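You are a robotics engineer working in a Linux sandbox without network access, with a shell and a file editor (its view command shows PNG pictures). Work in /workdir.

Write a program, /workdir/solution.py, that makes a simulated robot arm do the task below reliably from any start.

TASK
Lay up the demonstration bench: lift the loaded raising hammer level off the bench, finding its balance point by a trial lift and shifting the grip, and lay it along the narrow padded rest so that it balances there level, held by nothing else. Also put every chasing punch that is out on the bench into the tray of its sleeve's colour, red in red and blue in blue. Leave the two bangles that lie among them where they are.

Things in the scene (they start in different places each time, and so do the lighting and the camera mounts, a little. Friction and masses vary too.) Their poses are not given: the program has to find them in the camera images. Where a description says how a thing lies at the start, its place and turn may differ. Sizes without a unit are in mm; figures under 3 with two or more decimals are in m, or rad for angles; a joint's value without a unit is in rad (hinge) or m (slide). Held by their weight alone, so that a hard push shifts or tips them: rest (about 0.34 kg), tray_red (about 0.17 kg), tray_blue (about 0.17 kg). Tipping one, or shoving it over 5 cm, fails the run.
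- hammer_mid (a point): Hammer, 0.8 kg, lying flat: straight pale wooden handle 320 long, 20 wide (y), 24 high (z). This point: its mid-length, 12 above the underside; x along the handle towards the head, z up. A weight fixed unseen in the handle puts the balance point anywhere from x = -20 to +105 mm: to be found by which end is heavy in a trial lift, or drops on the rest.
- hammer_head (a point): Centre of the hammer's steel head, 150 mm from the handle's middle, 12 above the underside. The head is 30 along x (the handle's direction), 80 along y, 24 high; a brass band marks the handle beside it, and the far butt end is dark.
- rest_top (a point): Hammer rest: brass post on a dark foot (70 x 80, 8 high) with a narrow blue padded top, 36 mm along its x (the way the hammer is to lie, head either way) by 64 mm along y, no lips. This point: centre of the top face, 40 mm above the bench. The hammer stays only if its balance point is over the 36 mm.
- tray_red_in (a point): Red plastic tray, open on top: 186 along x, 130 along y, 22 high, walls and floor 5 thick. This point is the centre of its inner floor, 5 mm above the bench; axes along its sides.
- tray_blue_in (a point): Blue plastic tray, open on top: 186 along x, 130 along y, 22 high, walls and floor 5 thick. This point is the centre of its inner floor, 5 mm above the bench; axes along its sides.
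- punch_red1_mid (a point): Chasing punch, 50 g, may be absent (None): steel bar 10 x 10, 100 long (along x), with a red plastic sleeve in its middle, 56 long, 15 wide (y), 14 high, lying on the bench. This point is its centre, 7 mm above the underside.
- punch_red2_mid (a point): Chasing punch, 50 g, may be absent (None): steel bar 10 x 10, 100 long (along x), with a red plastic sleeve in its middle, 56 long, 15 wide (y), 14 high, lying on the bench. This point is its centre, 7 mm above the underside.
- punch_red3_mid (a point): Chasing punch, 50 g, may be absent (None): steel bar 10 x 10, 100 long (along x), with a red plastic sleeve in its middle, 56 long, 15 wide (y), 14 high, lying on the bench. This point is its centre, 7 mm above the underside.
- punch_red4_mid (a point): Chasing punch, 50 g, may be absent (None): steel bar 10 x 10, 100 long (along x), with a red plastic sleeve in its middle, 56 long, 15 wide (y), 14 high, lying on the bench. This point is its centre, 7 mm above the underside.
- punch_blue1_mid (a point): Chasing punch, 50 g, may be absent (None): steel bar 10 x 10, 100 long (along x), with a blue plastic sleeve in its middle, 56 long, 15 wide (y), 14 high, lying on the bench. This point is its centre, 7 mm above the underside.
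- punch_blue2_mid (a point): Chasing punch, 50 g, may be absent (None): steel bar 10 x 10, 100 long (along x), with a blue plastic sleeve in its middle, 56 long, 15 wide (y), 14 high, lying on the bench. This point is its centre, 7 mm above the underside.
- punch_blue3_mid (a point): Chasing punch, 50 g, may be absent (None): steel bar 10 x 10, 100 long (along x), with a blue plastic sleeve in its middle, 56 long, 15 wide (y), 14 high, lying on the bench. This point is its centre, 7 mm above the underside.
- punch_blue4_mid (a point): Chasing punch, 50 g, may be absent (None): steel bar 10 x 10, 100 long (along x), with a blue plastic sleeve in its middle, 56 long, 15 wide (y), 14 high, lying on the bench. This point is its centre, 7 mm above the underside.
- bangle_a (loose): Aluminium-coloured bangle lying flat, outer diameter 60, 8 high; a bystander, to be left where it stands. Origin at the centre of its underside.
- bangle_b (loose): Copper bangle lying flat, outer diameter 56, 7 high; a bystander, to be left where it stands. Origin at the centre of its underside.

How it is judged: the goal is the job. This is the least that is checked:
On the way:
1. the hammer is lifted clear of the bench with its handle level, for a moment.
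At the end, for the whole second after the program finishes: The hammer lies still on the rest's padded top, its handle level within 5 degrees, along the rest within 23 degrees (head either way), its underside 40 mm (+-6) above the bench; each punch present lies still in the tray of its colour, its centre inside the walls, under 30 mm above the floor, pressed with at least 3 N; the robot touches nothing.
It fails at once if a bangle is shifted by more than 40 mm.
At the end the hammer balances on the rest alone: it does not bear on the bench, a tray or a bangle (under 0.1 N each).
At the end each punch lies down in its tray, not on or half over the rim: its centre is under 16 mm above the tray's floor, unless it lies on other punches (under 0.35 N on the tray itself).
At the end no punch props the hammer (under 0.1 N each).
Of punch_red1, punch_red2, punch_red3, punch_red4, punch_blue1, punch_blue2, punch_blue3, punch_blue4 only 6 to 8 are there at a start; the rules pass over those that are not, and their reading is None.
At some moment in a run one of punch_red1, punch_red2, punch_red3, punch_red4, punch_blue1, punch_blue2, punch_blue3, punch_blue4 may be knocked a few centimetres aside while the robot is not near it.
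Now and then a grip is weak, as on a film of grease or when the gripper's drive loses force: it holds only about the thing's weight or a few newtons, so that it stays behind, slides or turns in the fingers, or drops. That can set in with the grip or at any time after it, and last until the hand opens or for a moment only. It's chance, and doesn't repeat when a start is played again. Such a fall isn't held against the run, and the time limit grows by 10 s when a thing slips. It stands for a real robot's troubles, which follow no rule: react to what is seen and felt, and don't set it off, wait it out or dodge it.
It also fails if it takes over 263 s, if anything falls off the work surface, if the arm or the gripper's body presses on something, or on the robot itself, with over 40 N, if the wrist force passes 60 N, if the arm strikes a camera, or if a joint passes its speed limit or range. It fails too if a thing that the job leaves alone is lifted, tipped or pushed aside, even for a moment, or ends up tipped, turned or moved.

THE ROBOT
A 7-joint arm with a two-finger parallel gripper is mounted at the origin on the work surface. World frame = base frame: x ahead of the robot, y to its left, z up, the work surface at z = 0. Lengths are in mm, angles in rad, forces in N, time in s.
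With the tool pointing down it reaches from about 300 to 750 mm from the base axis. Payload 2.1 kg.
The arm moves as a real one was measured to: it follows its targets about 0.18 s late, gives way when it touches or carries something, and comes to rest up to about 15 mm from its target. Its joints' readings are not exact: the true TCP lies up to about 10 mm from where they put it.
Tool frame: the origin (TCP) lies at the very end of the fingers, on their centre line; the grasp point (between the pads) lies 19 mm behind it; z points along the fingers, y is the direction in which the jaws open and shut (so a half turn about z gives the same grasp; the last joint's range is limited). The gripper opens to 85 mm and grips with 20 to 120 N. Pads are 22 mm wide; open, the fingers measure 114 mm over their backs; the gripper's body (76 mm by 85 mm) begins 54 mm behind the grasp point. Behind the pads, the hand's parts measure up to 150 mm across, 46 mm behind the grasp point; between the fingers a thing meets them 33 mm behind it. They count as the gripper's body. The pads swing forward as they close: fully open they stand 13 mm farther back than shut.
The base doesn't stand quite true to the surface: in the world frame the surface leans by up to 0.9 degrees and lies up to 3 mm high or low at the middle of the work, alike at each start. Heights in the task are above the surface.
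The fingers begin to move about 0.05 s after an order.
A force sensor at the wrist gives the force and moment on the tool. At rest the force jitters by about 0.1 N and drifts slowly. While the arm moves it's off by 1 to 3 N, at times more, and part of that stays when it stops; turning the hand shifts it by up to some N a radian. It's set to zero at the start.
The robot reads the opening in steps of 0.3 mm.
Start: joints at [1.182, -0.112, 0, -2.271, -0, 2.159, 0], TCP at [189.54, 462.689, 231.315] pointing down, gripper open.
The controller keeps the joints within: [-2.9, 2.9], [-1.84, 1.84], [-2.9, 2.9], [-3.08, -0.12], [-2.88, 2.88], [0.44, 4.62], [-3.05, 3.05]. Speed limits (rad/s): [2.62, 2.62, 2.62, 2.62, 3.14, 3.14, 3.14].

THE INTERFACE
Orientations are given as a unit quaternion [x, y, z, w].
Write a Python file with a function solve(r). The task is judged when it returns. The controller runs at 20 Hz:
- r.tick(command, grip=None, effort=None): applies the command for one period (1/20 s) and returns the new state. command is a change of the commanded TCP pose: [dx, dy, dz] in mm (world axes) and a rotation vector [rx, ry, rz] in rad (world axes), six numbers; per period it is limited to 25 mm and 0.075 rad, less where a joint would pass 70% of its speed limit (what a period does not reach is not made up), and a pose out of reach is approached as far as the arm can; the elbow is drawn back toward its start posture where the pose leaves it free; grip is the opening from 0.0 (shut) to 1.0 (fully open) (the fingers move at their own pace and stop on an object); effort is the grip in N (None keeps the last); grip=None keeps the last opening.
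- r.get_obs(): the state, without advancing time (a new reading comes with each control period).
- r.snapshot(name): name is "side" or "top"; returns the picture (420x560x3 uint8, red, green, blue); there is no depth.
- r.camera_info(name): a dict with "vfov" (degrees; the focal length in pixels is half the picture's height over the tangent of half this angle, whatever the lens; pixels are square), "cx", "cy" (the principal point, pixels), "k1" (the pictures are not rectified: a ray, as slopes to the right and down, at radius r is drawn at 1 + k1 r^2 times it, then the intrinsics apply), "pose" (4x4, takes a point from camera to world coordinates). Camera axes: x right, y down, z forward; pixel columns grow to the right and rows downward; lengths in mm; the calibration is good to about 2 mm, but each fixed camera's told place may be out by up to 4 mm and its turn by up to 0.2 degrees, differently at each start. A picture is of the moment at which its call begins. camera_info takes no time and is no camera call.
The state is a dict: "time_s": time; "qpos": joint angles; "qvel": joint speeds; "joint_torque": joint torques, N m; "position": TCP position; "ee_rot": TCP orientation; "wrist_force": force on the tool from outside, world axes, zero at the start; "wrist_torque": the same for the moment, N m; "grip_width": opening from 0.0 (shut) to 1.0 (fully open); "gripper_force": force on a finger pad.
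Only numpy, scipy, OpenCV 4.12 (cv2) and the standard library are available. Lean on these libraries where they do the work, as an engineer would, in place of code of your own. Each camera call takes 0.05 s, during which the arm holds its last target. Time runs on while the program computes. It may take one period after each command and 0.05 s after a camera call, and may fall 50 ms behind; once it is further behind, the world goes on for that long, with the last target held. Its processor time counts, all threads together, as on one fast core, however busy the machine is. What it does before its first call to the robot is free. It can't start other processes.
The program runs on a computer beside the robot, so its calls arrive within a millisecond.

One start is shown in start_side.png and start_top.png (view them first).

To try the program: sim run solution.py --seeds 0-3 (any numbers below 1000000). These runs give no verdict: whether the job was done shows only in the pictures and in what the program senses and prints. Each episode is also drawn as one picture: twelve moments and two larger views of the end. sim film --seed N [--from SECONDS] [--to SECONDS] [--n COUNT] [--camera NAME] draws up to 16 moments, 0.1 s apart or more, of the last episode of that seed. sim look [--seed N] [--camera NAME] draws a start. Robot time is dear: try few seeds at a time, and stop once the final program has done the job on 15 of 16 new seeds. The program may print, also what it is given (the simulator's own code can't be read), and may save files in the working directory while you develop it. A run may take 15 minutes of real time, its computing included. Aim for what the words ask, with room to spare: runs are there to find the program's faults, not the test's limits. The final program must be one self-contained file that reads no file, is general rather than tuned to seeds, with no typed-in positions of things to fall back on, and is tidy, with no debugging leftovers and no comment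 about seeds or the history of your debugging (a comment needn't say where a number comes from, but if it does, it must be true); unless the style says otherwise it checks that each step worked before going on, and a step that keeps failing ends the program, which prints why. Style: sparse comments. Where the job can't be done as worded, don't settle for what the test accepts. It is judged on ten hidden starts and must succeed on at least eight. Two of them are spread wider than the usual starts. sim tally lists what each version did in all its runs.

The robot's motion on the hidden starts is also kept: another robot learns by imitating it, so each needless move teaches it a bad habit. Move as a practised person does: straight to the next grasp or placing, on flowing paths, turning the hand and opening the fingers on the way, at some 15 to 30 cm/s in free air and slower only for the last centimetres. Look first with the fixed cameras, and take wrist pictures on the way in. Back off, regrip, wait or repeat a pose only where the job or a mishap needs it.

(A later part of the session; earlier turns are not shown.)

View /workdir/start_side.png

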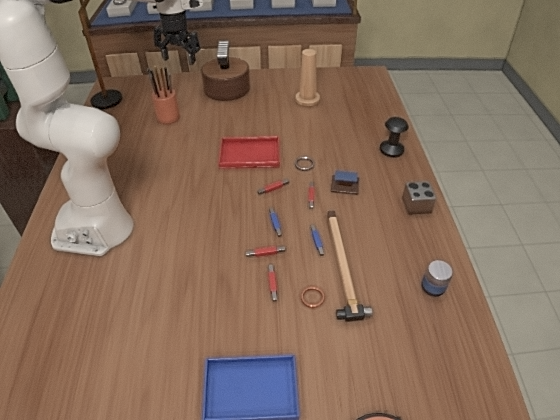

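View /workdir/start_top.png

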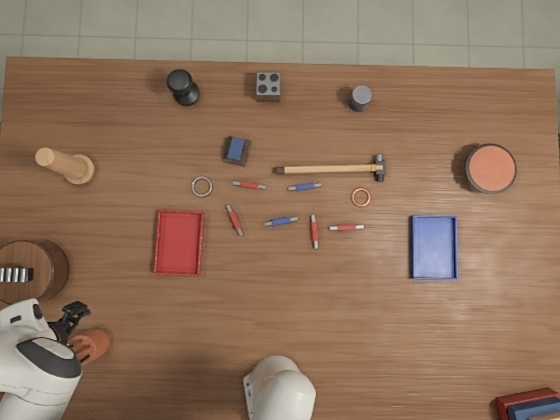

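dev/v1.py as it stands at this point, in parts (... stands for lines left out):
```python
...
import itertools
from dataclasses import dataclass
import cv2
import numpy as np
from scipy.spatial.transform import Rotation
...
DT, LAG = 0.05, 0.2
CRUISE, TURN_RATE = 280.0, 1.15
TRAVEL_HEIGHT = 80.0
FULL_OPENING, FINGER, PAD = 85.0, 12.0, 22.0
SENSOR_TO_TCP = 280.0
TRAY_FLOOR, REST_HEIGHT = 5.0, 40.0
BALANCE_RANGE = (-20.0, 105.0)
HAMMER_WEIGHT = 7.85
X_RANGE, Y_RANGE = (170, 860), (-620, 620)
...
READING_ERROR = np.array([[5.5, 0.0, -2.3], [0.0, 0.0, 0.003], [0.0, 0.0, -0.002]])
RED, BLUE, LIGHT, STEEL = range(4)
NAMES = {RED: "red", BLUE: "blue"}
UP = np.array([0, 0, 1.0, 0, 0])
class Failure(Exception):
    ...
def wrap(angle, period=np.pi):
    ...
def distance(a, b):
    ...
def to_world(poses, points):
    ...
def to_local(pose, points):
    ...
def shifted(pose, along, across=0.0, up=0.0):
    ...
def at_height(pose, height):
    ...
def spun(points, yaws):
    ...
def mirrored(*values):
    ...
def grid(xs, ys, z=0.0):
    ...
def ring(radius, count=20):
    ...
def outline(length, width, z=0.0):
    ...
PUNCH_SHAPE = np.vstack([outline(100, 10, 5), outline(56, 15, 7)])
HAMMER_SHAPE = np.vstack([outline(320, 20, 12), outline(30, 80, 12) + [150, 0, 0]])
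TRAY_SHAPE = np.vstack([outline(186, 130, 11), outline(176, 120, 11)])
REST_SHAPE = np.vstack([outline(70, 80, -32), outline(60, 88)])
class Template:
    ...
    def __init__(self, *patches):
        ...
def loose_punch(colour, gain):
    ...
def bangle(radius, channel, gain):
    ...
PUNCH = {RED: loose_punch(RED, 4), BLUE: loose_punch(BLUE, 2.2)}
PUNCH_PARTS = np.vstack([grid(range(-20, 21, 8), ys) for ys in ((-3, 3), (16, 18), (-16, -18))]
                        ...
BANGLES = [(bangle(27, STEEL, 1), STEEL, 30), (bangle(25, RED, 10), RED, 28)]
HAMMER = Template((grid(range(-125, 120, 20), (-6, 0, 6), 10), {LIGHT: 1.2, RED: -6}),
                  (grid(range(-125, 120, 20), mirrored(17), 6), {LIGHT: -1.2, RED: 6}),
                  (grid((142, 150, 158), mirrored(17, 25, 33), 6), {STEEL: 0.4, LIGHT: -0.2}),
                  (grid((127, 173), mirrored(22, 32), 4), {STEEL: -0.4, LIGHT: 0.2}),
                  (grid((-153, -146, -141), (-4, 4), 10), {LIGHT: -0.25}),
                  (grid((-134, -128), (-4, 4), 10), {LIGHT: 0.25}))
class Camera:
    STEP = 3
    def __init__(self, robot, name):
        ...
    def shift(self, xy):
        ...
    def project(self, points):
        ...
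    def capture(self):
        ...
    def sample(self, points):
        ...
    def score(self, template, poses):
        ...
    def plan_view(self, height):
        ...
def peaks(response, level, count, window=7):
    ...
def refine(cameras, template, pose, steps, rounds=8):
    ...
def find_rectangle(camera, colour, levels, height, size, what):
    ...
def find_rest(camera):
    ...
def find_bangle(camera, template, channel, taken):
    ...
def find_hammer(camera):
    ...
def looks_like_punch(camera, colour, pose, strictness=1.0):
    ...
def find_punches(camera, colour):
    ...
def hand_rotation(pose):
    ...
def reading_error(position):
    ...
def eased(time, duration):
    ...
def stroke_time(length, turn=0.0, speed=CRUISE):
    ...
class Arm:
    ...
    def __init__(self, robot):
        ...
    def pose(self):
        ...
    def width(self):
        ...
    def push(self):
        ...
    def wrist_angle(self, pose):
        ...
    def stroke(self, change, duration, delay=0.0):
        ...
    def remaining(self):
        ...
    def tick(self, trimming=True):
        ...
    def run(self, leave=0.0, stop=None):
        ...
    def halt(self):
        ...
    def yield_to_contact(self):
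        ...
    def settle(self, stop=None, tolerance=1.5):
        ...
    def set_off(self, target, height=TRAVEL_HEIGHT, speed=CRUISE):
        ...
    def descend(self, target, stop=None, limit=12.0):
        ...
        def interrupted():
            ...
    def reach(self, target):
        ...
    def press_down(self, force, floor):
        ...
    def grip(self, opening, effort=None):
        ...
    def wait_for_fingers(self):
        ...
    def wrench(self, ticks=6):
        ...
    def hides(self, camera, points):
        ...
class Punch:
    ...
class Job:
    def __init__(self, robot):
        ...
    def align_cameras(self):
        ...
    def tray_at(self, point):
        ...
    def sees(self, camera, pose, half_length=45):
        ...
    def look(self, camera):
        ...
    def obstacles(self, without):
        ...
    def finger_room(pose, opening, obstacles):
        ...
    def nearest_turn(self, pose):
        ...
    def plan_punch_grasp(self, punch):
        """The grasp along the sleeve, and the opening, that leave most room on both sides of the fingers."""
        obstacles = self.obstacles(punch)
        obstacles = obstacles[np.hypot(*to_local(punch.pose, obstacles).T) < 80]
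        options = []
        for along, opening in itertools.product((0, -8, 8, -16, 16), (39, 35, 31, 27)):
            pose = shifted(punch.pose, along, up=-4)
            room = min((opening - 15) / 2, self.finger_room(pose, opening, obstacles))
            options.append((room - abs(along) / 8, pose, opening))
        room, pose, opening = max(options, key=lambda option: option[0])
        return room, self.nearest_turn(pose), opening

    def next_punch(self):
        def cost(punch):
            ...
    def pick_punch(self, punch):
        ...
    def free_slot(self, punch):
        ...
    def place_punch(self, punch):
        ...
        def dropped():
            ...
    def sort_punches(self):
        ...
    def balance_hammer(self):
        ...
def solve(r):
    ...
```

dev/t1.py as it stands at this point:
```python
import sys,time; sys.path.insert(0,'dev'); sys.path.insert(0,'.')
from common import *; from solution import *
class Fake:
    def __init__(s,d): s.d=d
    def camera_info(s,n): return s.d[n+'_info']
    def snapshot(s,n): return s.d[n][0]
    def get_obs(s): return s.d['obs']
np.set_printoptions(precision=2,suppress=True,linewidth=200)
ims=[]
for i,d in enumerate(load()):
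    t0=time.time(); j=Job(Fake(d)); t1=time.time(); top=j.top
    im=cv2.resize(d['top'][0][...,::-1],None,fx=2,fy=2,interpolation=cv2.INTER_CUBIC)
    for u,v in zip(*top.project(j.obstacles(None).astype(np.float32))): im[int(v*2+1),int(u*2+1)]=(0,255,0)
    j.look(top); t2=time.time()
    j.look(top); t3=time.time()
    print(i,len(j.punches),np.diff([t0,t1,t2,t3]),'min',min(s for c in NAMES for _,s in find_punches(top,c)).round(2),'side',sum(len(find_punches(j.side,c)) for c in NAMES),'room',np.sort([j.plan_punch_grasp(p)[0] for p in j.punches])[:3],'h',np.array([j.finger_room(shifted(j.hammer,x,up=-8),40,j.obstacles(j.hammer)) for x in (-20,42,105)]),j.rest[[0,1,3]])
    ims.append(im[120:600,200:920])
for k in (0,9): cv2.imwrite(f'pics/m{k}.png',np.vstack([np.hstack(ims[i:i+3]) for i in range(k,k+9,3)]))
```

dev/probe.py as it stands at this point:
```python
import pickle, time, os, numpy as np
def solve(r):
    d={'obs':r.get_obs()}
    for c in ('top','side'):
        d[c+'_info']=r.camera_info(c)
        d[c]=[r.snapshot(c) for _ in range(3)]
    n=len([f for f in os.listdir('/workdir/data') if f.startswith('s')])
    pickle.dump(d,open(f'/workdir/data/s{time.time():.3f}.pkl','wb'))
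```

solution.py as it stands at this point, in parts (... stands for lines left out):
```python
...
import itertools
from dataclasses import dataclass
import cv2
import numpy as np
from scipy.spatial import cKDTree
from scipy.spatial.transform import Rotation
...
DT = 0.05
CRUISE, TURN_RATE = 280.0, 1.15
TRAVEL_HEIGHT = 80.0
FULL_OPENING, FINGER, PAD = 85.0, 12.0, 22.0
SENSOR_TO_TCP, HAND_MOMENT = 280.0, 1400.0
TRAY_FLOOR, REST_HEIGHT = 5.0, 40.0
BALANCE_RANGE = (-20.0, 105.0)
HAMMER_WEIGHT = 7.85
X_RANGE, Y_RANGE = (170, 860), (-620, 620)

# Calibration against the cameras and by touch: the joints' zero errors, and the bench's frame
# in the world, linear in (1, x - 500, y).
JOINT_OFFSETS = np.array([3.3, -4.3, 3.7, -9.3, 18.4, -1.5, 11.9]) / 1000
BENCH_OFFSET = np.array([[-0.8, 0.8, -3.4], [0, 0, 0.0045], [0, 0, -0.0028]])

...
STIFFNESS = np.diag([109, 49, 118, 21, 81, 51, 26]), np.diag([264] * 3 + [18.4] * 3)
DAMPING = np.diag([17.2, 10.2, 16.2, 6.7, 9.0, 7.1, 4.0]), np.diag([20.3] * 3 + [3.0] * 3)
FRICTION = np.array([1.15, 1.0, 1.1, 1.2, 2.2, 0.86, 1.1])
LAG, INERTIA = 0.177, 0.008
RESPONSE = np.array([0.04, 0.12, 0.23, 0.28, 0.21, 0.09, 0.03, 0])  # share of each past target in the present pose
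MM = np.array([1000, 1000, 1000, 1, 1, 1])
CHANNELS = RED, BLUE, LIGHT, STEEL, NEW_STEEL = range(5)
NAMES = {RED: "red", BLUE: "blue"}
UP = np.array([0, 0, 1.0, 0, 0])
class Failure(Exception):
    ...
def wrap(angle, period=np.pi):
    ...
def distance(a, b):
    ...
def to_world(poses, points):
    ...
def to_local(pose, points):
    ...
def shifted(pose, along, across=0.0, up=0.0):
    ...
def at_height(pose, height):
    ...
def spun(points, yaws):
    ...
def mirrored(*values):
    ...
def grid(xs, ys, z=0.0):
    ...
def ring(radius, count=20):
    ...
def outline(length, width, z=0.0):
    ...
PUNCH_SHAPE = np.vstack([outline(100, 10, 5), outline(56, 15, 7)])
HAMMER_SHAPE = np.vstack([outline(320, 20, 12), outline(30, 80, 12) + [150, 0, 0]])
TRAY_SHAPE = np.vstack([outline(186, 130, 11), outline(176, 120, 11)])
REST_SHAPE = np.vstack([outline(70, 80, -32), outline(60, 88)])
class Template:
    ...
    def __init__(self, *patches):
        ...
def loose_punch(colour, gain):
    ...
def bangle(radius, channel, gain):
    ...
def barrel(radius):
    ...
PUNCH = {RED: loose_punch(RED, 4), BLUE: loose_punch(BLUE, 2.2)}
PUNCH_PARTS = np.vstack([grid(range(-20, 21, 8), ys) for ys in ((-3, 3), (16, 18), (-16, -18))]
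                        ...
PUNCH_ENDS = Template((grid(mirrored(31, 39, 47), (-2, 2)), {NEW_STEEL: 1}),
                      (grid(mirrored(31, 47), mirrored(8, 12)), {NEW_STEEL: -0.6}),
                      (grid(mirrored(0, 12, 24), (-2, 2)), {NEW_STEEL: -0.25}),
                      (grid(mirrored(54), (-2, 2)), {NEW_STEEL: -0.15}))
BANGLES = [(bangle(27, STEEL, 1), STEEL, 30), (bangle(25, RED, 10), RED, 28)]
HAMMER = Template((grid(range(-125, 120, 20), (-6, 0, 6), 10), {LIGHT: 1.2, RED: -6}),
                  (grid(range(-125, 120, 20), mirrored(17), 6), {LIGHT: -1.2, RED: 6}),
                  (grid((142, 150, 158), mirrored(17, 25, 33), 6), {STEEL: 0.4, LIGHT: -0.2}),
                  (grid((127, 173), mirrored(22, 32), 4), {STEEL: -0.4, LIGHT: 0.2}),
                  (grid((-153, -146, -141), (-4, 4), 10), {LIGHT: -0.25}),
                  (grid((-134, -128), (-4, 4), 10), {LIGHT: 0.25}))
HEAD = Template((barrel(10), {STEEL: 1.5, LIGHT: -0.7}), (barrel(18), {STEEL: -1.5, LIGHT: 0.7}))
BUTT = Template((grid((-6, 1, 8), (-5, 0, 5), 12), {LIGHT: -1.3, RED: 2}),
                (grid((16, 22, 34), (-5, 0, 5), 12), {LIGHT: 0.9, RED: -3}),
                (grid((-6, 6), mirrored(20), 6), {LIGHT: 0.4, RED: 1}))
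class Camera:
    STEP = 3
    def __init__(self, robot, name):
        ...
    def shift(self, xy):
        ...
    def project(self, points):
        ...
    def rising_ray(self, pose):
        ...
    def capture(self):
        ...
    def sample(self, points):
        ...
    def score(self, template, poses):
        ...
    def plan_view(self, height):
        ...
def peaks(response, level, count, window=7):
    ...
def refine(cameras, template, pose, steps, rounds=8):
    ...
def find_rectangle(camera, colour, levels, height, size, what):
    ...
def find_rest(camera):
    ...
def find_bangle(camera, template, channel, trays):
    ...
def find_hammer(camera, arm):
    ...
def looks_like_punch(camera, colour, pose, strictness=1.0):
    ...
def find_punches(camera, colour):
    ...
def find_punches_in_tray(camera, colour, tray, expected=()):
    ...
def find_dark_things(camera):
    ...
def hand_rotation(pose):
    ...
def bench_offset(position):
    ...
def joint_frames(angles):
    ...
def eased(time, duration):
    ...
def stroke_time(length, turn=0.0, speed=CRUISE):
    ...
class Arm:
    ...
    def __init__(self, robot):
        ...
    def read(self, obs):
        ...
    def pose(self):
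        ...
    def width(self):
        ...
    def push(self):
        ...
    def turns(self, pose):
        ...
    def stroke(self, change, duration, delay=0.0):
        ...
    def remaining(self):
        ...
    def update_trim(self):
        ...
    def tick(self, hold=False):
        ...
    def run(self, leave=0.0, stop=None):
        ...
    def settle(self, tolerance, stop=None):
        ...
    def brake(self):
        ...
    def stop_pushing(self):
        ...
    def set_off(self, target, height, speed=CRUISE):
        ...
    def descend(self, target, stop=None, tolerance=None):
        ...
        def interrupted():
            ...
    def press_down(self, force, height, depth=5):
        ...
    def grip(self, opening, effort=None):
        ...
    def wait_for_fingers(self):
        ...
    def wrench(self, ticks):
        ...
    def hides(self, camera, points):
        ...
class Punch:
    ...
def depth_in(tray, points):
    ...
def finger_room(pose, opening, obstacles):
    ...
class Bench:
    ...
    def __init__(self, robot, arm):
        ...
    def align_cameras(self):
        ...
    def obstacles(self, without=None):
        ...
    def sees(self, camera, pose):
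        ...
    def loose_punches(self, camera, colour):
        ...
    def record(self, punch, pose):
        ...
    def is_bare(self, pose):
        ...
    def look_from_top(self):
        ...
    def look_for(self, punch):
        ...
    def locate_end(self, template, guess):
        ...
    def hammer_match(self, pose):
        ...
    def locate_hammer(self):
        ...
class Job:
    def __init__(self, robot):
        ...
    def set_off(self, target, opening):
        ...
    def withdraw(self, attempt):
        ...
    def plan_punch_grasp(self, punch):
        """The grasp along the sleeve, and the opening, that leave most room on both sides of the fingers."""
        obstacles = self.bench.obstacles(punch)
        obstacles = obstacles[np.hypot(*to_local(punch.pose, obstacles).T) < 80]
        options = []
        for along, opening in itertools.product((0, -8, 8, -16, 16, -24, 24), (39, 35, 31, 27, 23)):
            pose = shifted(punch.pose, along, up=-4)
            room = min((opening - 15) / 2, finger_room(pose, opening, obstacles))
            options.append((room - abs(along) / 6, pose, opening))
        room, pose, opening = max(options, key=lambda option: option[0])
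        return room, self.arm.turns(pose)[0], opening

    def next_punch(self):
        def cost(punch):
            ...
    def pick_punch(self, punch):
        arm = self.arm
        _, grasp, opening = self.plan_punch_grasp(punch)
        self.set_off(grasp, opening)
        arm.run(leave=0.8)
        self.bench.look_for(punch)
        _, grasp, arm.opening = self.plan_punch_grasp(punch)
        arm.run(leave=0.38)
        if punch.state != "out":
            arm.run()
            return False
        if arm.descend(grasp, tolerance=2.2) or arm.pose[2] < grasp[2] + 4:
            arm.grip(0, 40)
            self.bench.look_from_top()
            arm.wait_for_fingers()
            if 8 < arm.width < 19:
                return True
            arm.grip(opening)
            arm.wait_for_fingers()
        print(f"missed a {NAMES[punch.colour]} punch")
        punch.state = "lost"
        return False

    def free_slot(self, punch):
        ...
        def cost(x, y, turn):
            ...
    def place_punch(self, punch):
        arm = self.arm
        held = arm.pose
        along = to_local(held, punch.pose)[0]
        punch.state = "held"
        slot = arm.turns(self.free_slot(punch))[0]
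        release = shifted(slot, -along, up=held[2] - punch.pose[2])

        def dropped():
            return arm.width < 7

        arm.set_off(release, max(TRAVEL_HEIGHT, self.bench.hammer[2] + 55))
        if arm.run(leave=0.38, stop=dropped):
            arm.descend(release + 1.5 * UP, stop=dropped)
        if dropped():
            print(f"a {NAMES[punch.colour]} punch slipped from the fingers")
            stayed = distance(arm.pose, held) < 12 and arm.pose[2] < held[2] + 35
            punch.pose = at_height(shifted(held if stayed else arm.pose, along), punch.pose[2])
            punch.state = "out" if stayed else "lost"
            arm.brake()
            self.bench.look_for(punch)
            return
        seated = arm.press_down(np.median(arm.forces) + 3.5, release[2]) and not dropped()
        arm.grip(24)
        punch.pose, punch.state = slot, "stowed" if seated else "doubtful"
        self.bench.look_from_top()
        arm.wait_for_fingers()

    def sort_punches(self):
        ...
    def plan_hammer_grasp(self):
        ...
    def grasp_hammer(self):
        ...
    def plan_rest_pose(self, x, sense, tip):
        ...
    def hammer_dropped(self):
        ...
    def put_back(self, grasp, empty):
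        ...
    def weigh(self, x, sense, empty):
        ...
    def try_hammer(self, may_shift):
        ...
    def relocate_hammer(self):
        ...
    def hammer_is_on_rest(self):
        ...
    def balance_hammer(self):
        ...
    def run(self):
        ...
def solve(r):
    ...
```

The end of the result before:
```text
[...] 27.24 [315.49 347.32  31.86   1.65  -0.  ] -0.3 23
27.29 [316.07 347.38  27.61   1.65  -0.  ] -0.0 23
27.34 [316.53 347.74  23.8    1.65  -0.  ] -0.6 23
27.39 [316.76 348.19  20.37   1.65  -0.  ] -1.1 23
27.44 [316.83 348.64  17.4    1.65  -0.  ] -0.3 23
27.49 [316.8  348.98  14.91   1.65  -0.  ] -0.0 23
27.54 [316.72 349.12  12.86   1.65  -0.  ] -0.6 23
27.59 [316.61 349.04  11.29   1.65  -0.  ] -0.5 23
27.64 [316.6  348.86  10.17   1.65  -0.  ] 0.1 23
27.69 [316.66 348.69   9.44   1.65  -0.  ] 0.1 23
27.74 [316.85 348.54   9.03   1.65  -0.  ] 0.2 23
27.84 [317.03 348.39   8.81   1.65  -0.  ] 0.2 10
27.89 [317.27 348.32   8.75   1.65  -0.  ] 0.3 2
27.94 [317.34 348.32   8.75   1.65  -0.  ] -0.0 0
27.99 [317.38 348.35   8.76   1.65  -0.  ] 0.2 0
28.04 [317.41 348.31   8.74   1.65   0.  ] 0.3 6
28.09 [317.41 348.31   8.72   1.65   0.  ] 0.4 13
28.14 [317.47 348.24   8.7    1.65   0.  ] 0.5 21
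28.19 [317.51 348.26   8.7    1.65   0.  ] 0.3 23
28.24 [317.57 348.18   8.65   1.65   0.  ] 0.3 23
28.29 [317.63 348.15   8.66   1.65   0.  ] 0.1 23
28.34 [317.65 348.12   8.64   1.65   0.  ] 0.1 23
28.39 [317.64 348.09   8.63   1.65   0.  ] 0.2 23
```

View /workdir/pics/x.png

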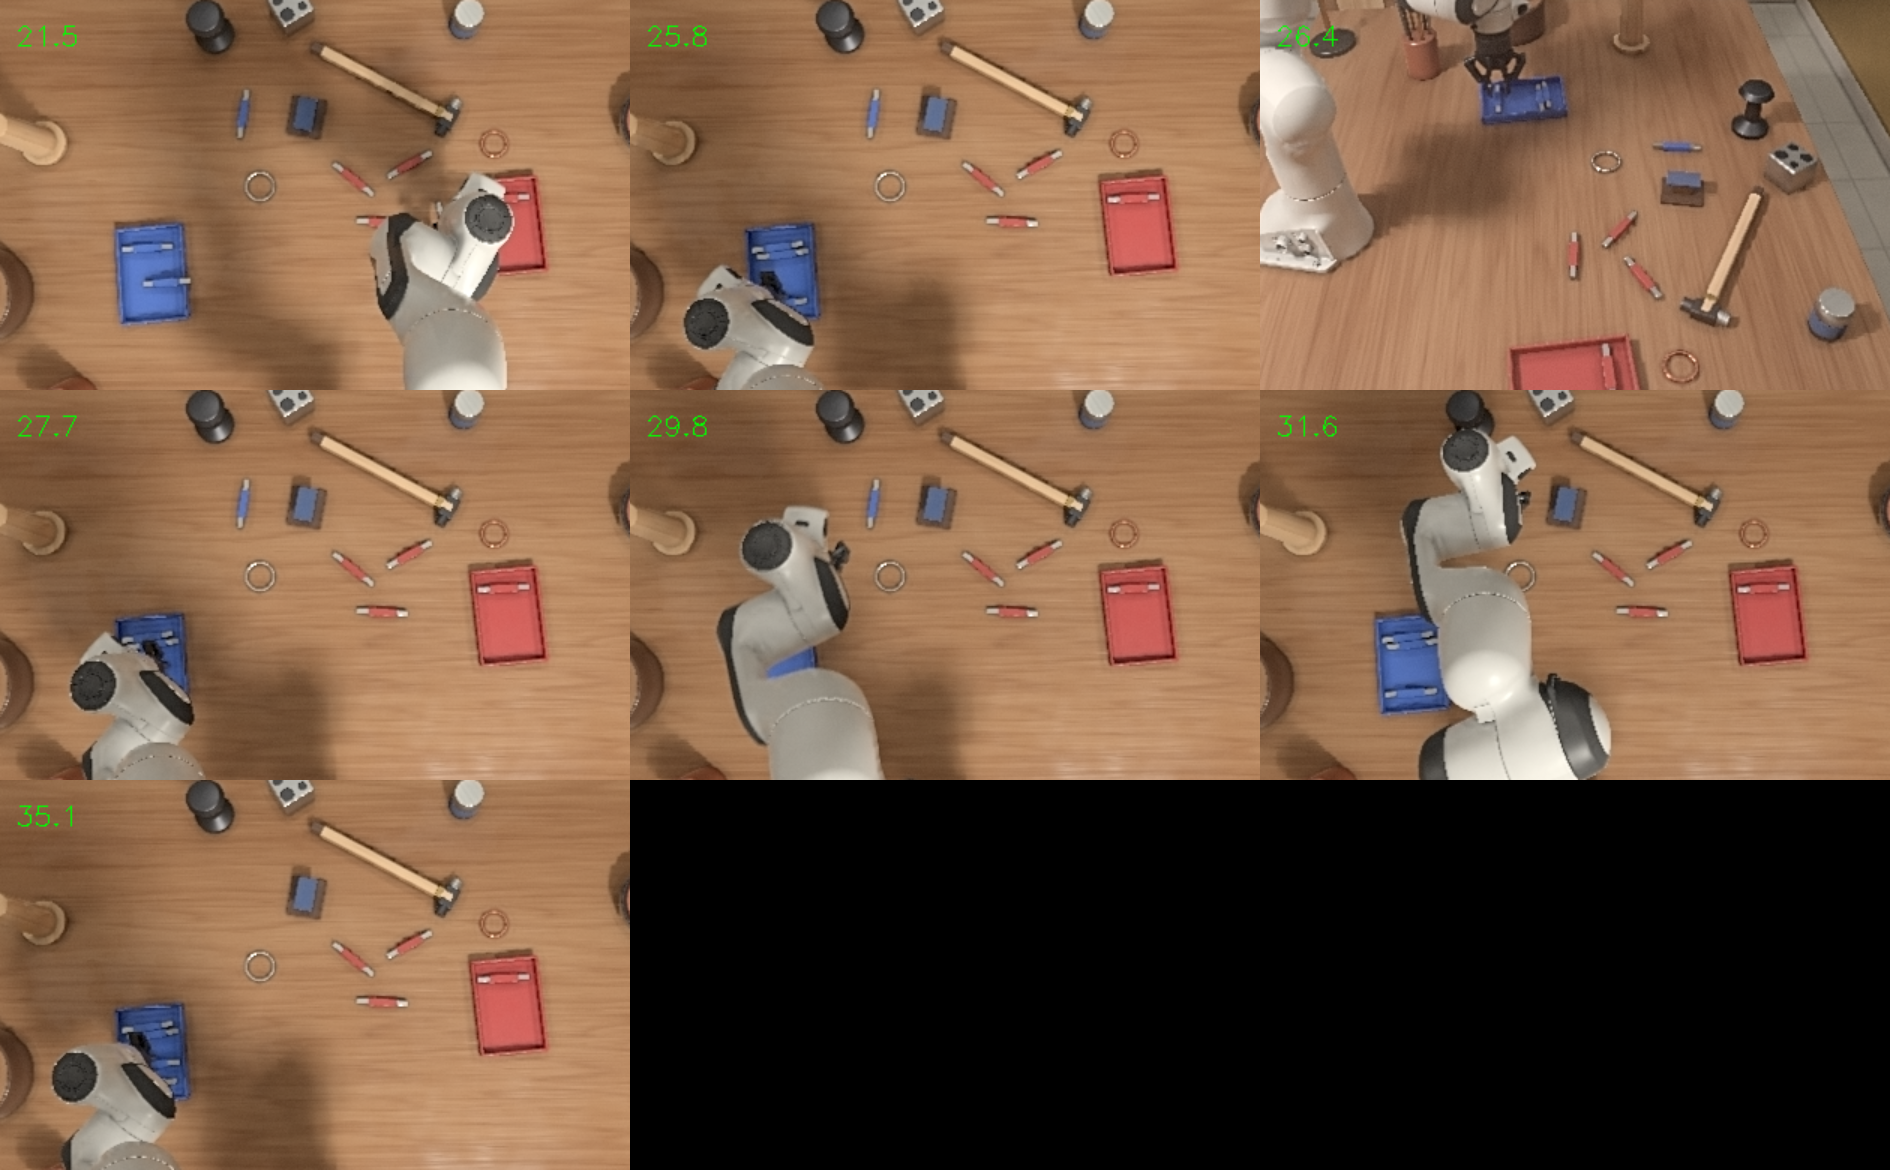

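```bash
cd /workdir; python3 - <<'E'
s=open('solution.py').read()
def rep(a,b):
    global s
    assert s.count(a)==1,(s.count(a),a)
    s=s.replace(a,b)
rep("(170, 860), (-620, 620)","(140, 860), (-660, 660)")
rep("(0, -8, 8, -16, 16, -24, 24), (39,","[0] + mirrored(8, 16, 24, 32, 40), (39,")
rep("options.append((room - abs(along) / 6, pose, opening))","options.append((room - abs(along) / 8, pose, opening))")
rep("[np.hypot(*to_local(punch.pose, obstacles).T) < 80]","[np.hypot(*to_local(punch.pose, obstacles).T) < 90]")
rep("            arm.grip(0, 40)\n","            arm.grip(0, 40)\n            punch.state = \"held\"\n")
rep("        punch.state = \"held\"\n        slot","        slot")
rep("if 8 < arm.width < 19:","if 6 < arm.width < 19:")
rep("return arm.width < 7","return arm.width < 6")
open('solution.py','w').write(s)
E
sed -i 's/for _ in range(3)/for _ in range(1)/' dev/probe.py; sim run dev/probe.py --seeds 100-139 | tail -1
cat > dev/t8.py <<'E'
exec(open('dev/t1.py').read().split('ims=[]')[0])
import solution as S
ims=[];st=[]
for i,d in enumerate(load()):
    try: j=Job(Fake(d))
    except Failure as e: print(i,e); ims.append(cv2.resize(d['top'][0][...,::-1],None,fx=1.3,fy=1.3)[70:420,110:620]); continue
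    b=j.bench; top=b.top; im=cv2.resize(d['top'][0][...,::-1],None,fx=1.3,fy=1.3,interpolation=cv2.INTER_CUBIC)
    for u,v in zip(*top.project(b.obstacles().astype(np.float32))): im[int(v*1.3+.65),int(u*1.3+.65)]=(0,255,0)
    cv2.putText(im,f'{i}:{len(b.punches)}',(112,90),0,.6,(255,255,255)); ims.append(im[70:420,110:620])
    sc=min(top.score(PUNCH[p.colour],p.pose[None])[0] for p in b.punches)
    strict=min(max(s for s in np.arange(.8,4,.1) if looks_like_punch(top,p.colour,p.pose,s)) for p in b.punches)
    h=b.hammer.copy(); hs=top.score(HAMMER,h[None])[0]; b.locate_hammer(); rm=min(j.plan_punch_grasp(p)[0] for p in b.punches)
    st.append([len(b.punches),sc,strict,hs,b.hammer_match(h),abs(wrap(b.hammer[3]-h[3],2*np.pi)),b.hammer[2],rm,*(top.origin-d['top_info']['pose'][:3,3])[:2],b.rest[0],abs(b.rest[1]),min(t[0] for t in b.trays.values()),max(abs(t[1]) for t in b.trays.values()),np.hypot(*shifted(h,42)[:2])])
print('n score strict ham match dyaw z room shx shy restx resty trayx trayy hamr'); print(np.percentile(st,[0,3,50,97,100],axis=0))
for k in (20,40): cv2.imwrite(f'pics/m{k}.png',np.vstack([np.hstack(ims[i:i+4]) for i in range(k,k+20,4)]))
E
OMP_NUM_THREADS=1 python3 dev/t8.py
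```

View /workdir/pics/m20.png

View /workdir/pics/m40.png

```text
40 run
n score strict ham match dyaw z room shx shy restx resty trayx trayy hamr
[[  5.     0.56   1.     0.68   0.21   0.    12.     4.26  -5.29  -4.18 555.67  21.36 295.25 333.27 551.03]
 [  6.     0.62   1.2    0.82   0.52   0.    12.     7.86  -3.74  -3.52 569.32  44.74 296.97 345.54 560.88]
 [  7.     0.71   2.     1.24   0.72   0.    12.    10.65  -0.14  -0.02 654.9  163.59 370.47 418.24 646.26]
 [  8.     0.79   2.2    1.41   0.84   0.01  12.    12.     3.08   3.66 699.11 263.96 476.4  466.03 702.71]
 [  8.     0.81   2.3    1.43   0.85   0.01  12.    12.     5.65   4.95 839.82 271.32 517.31 470.7  711.  ]]
```

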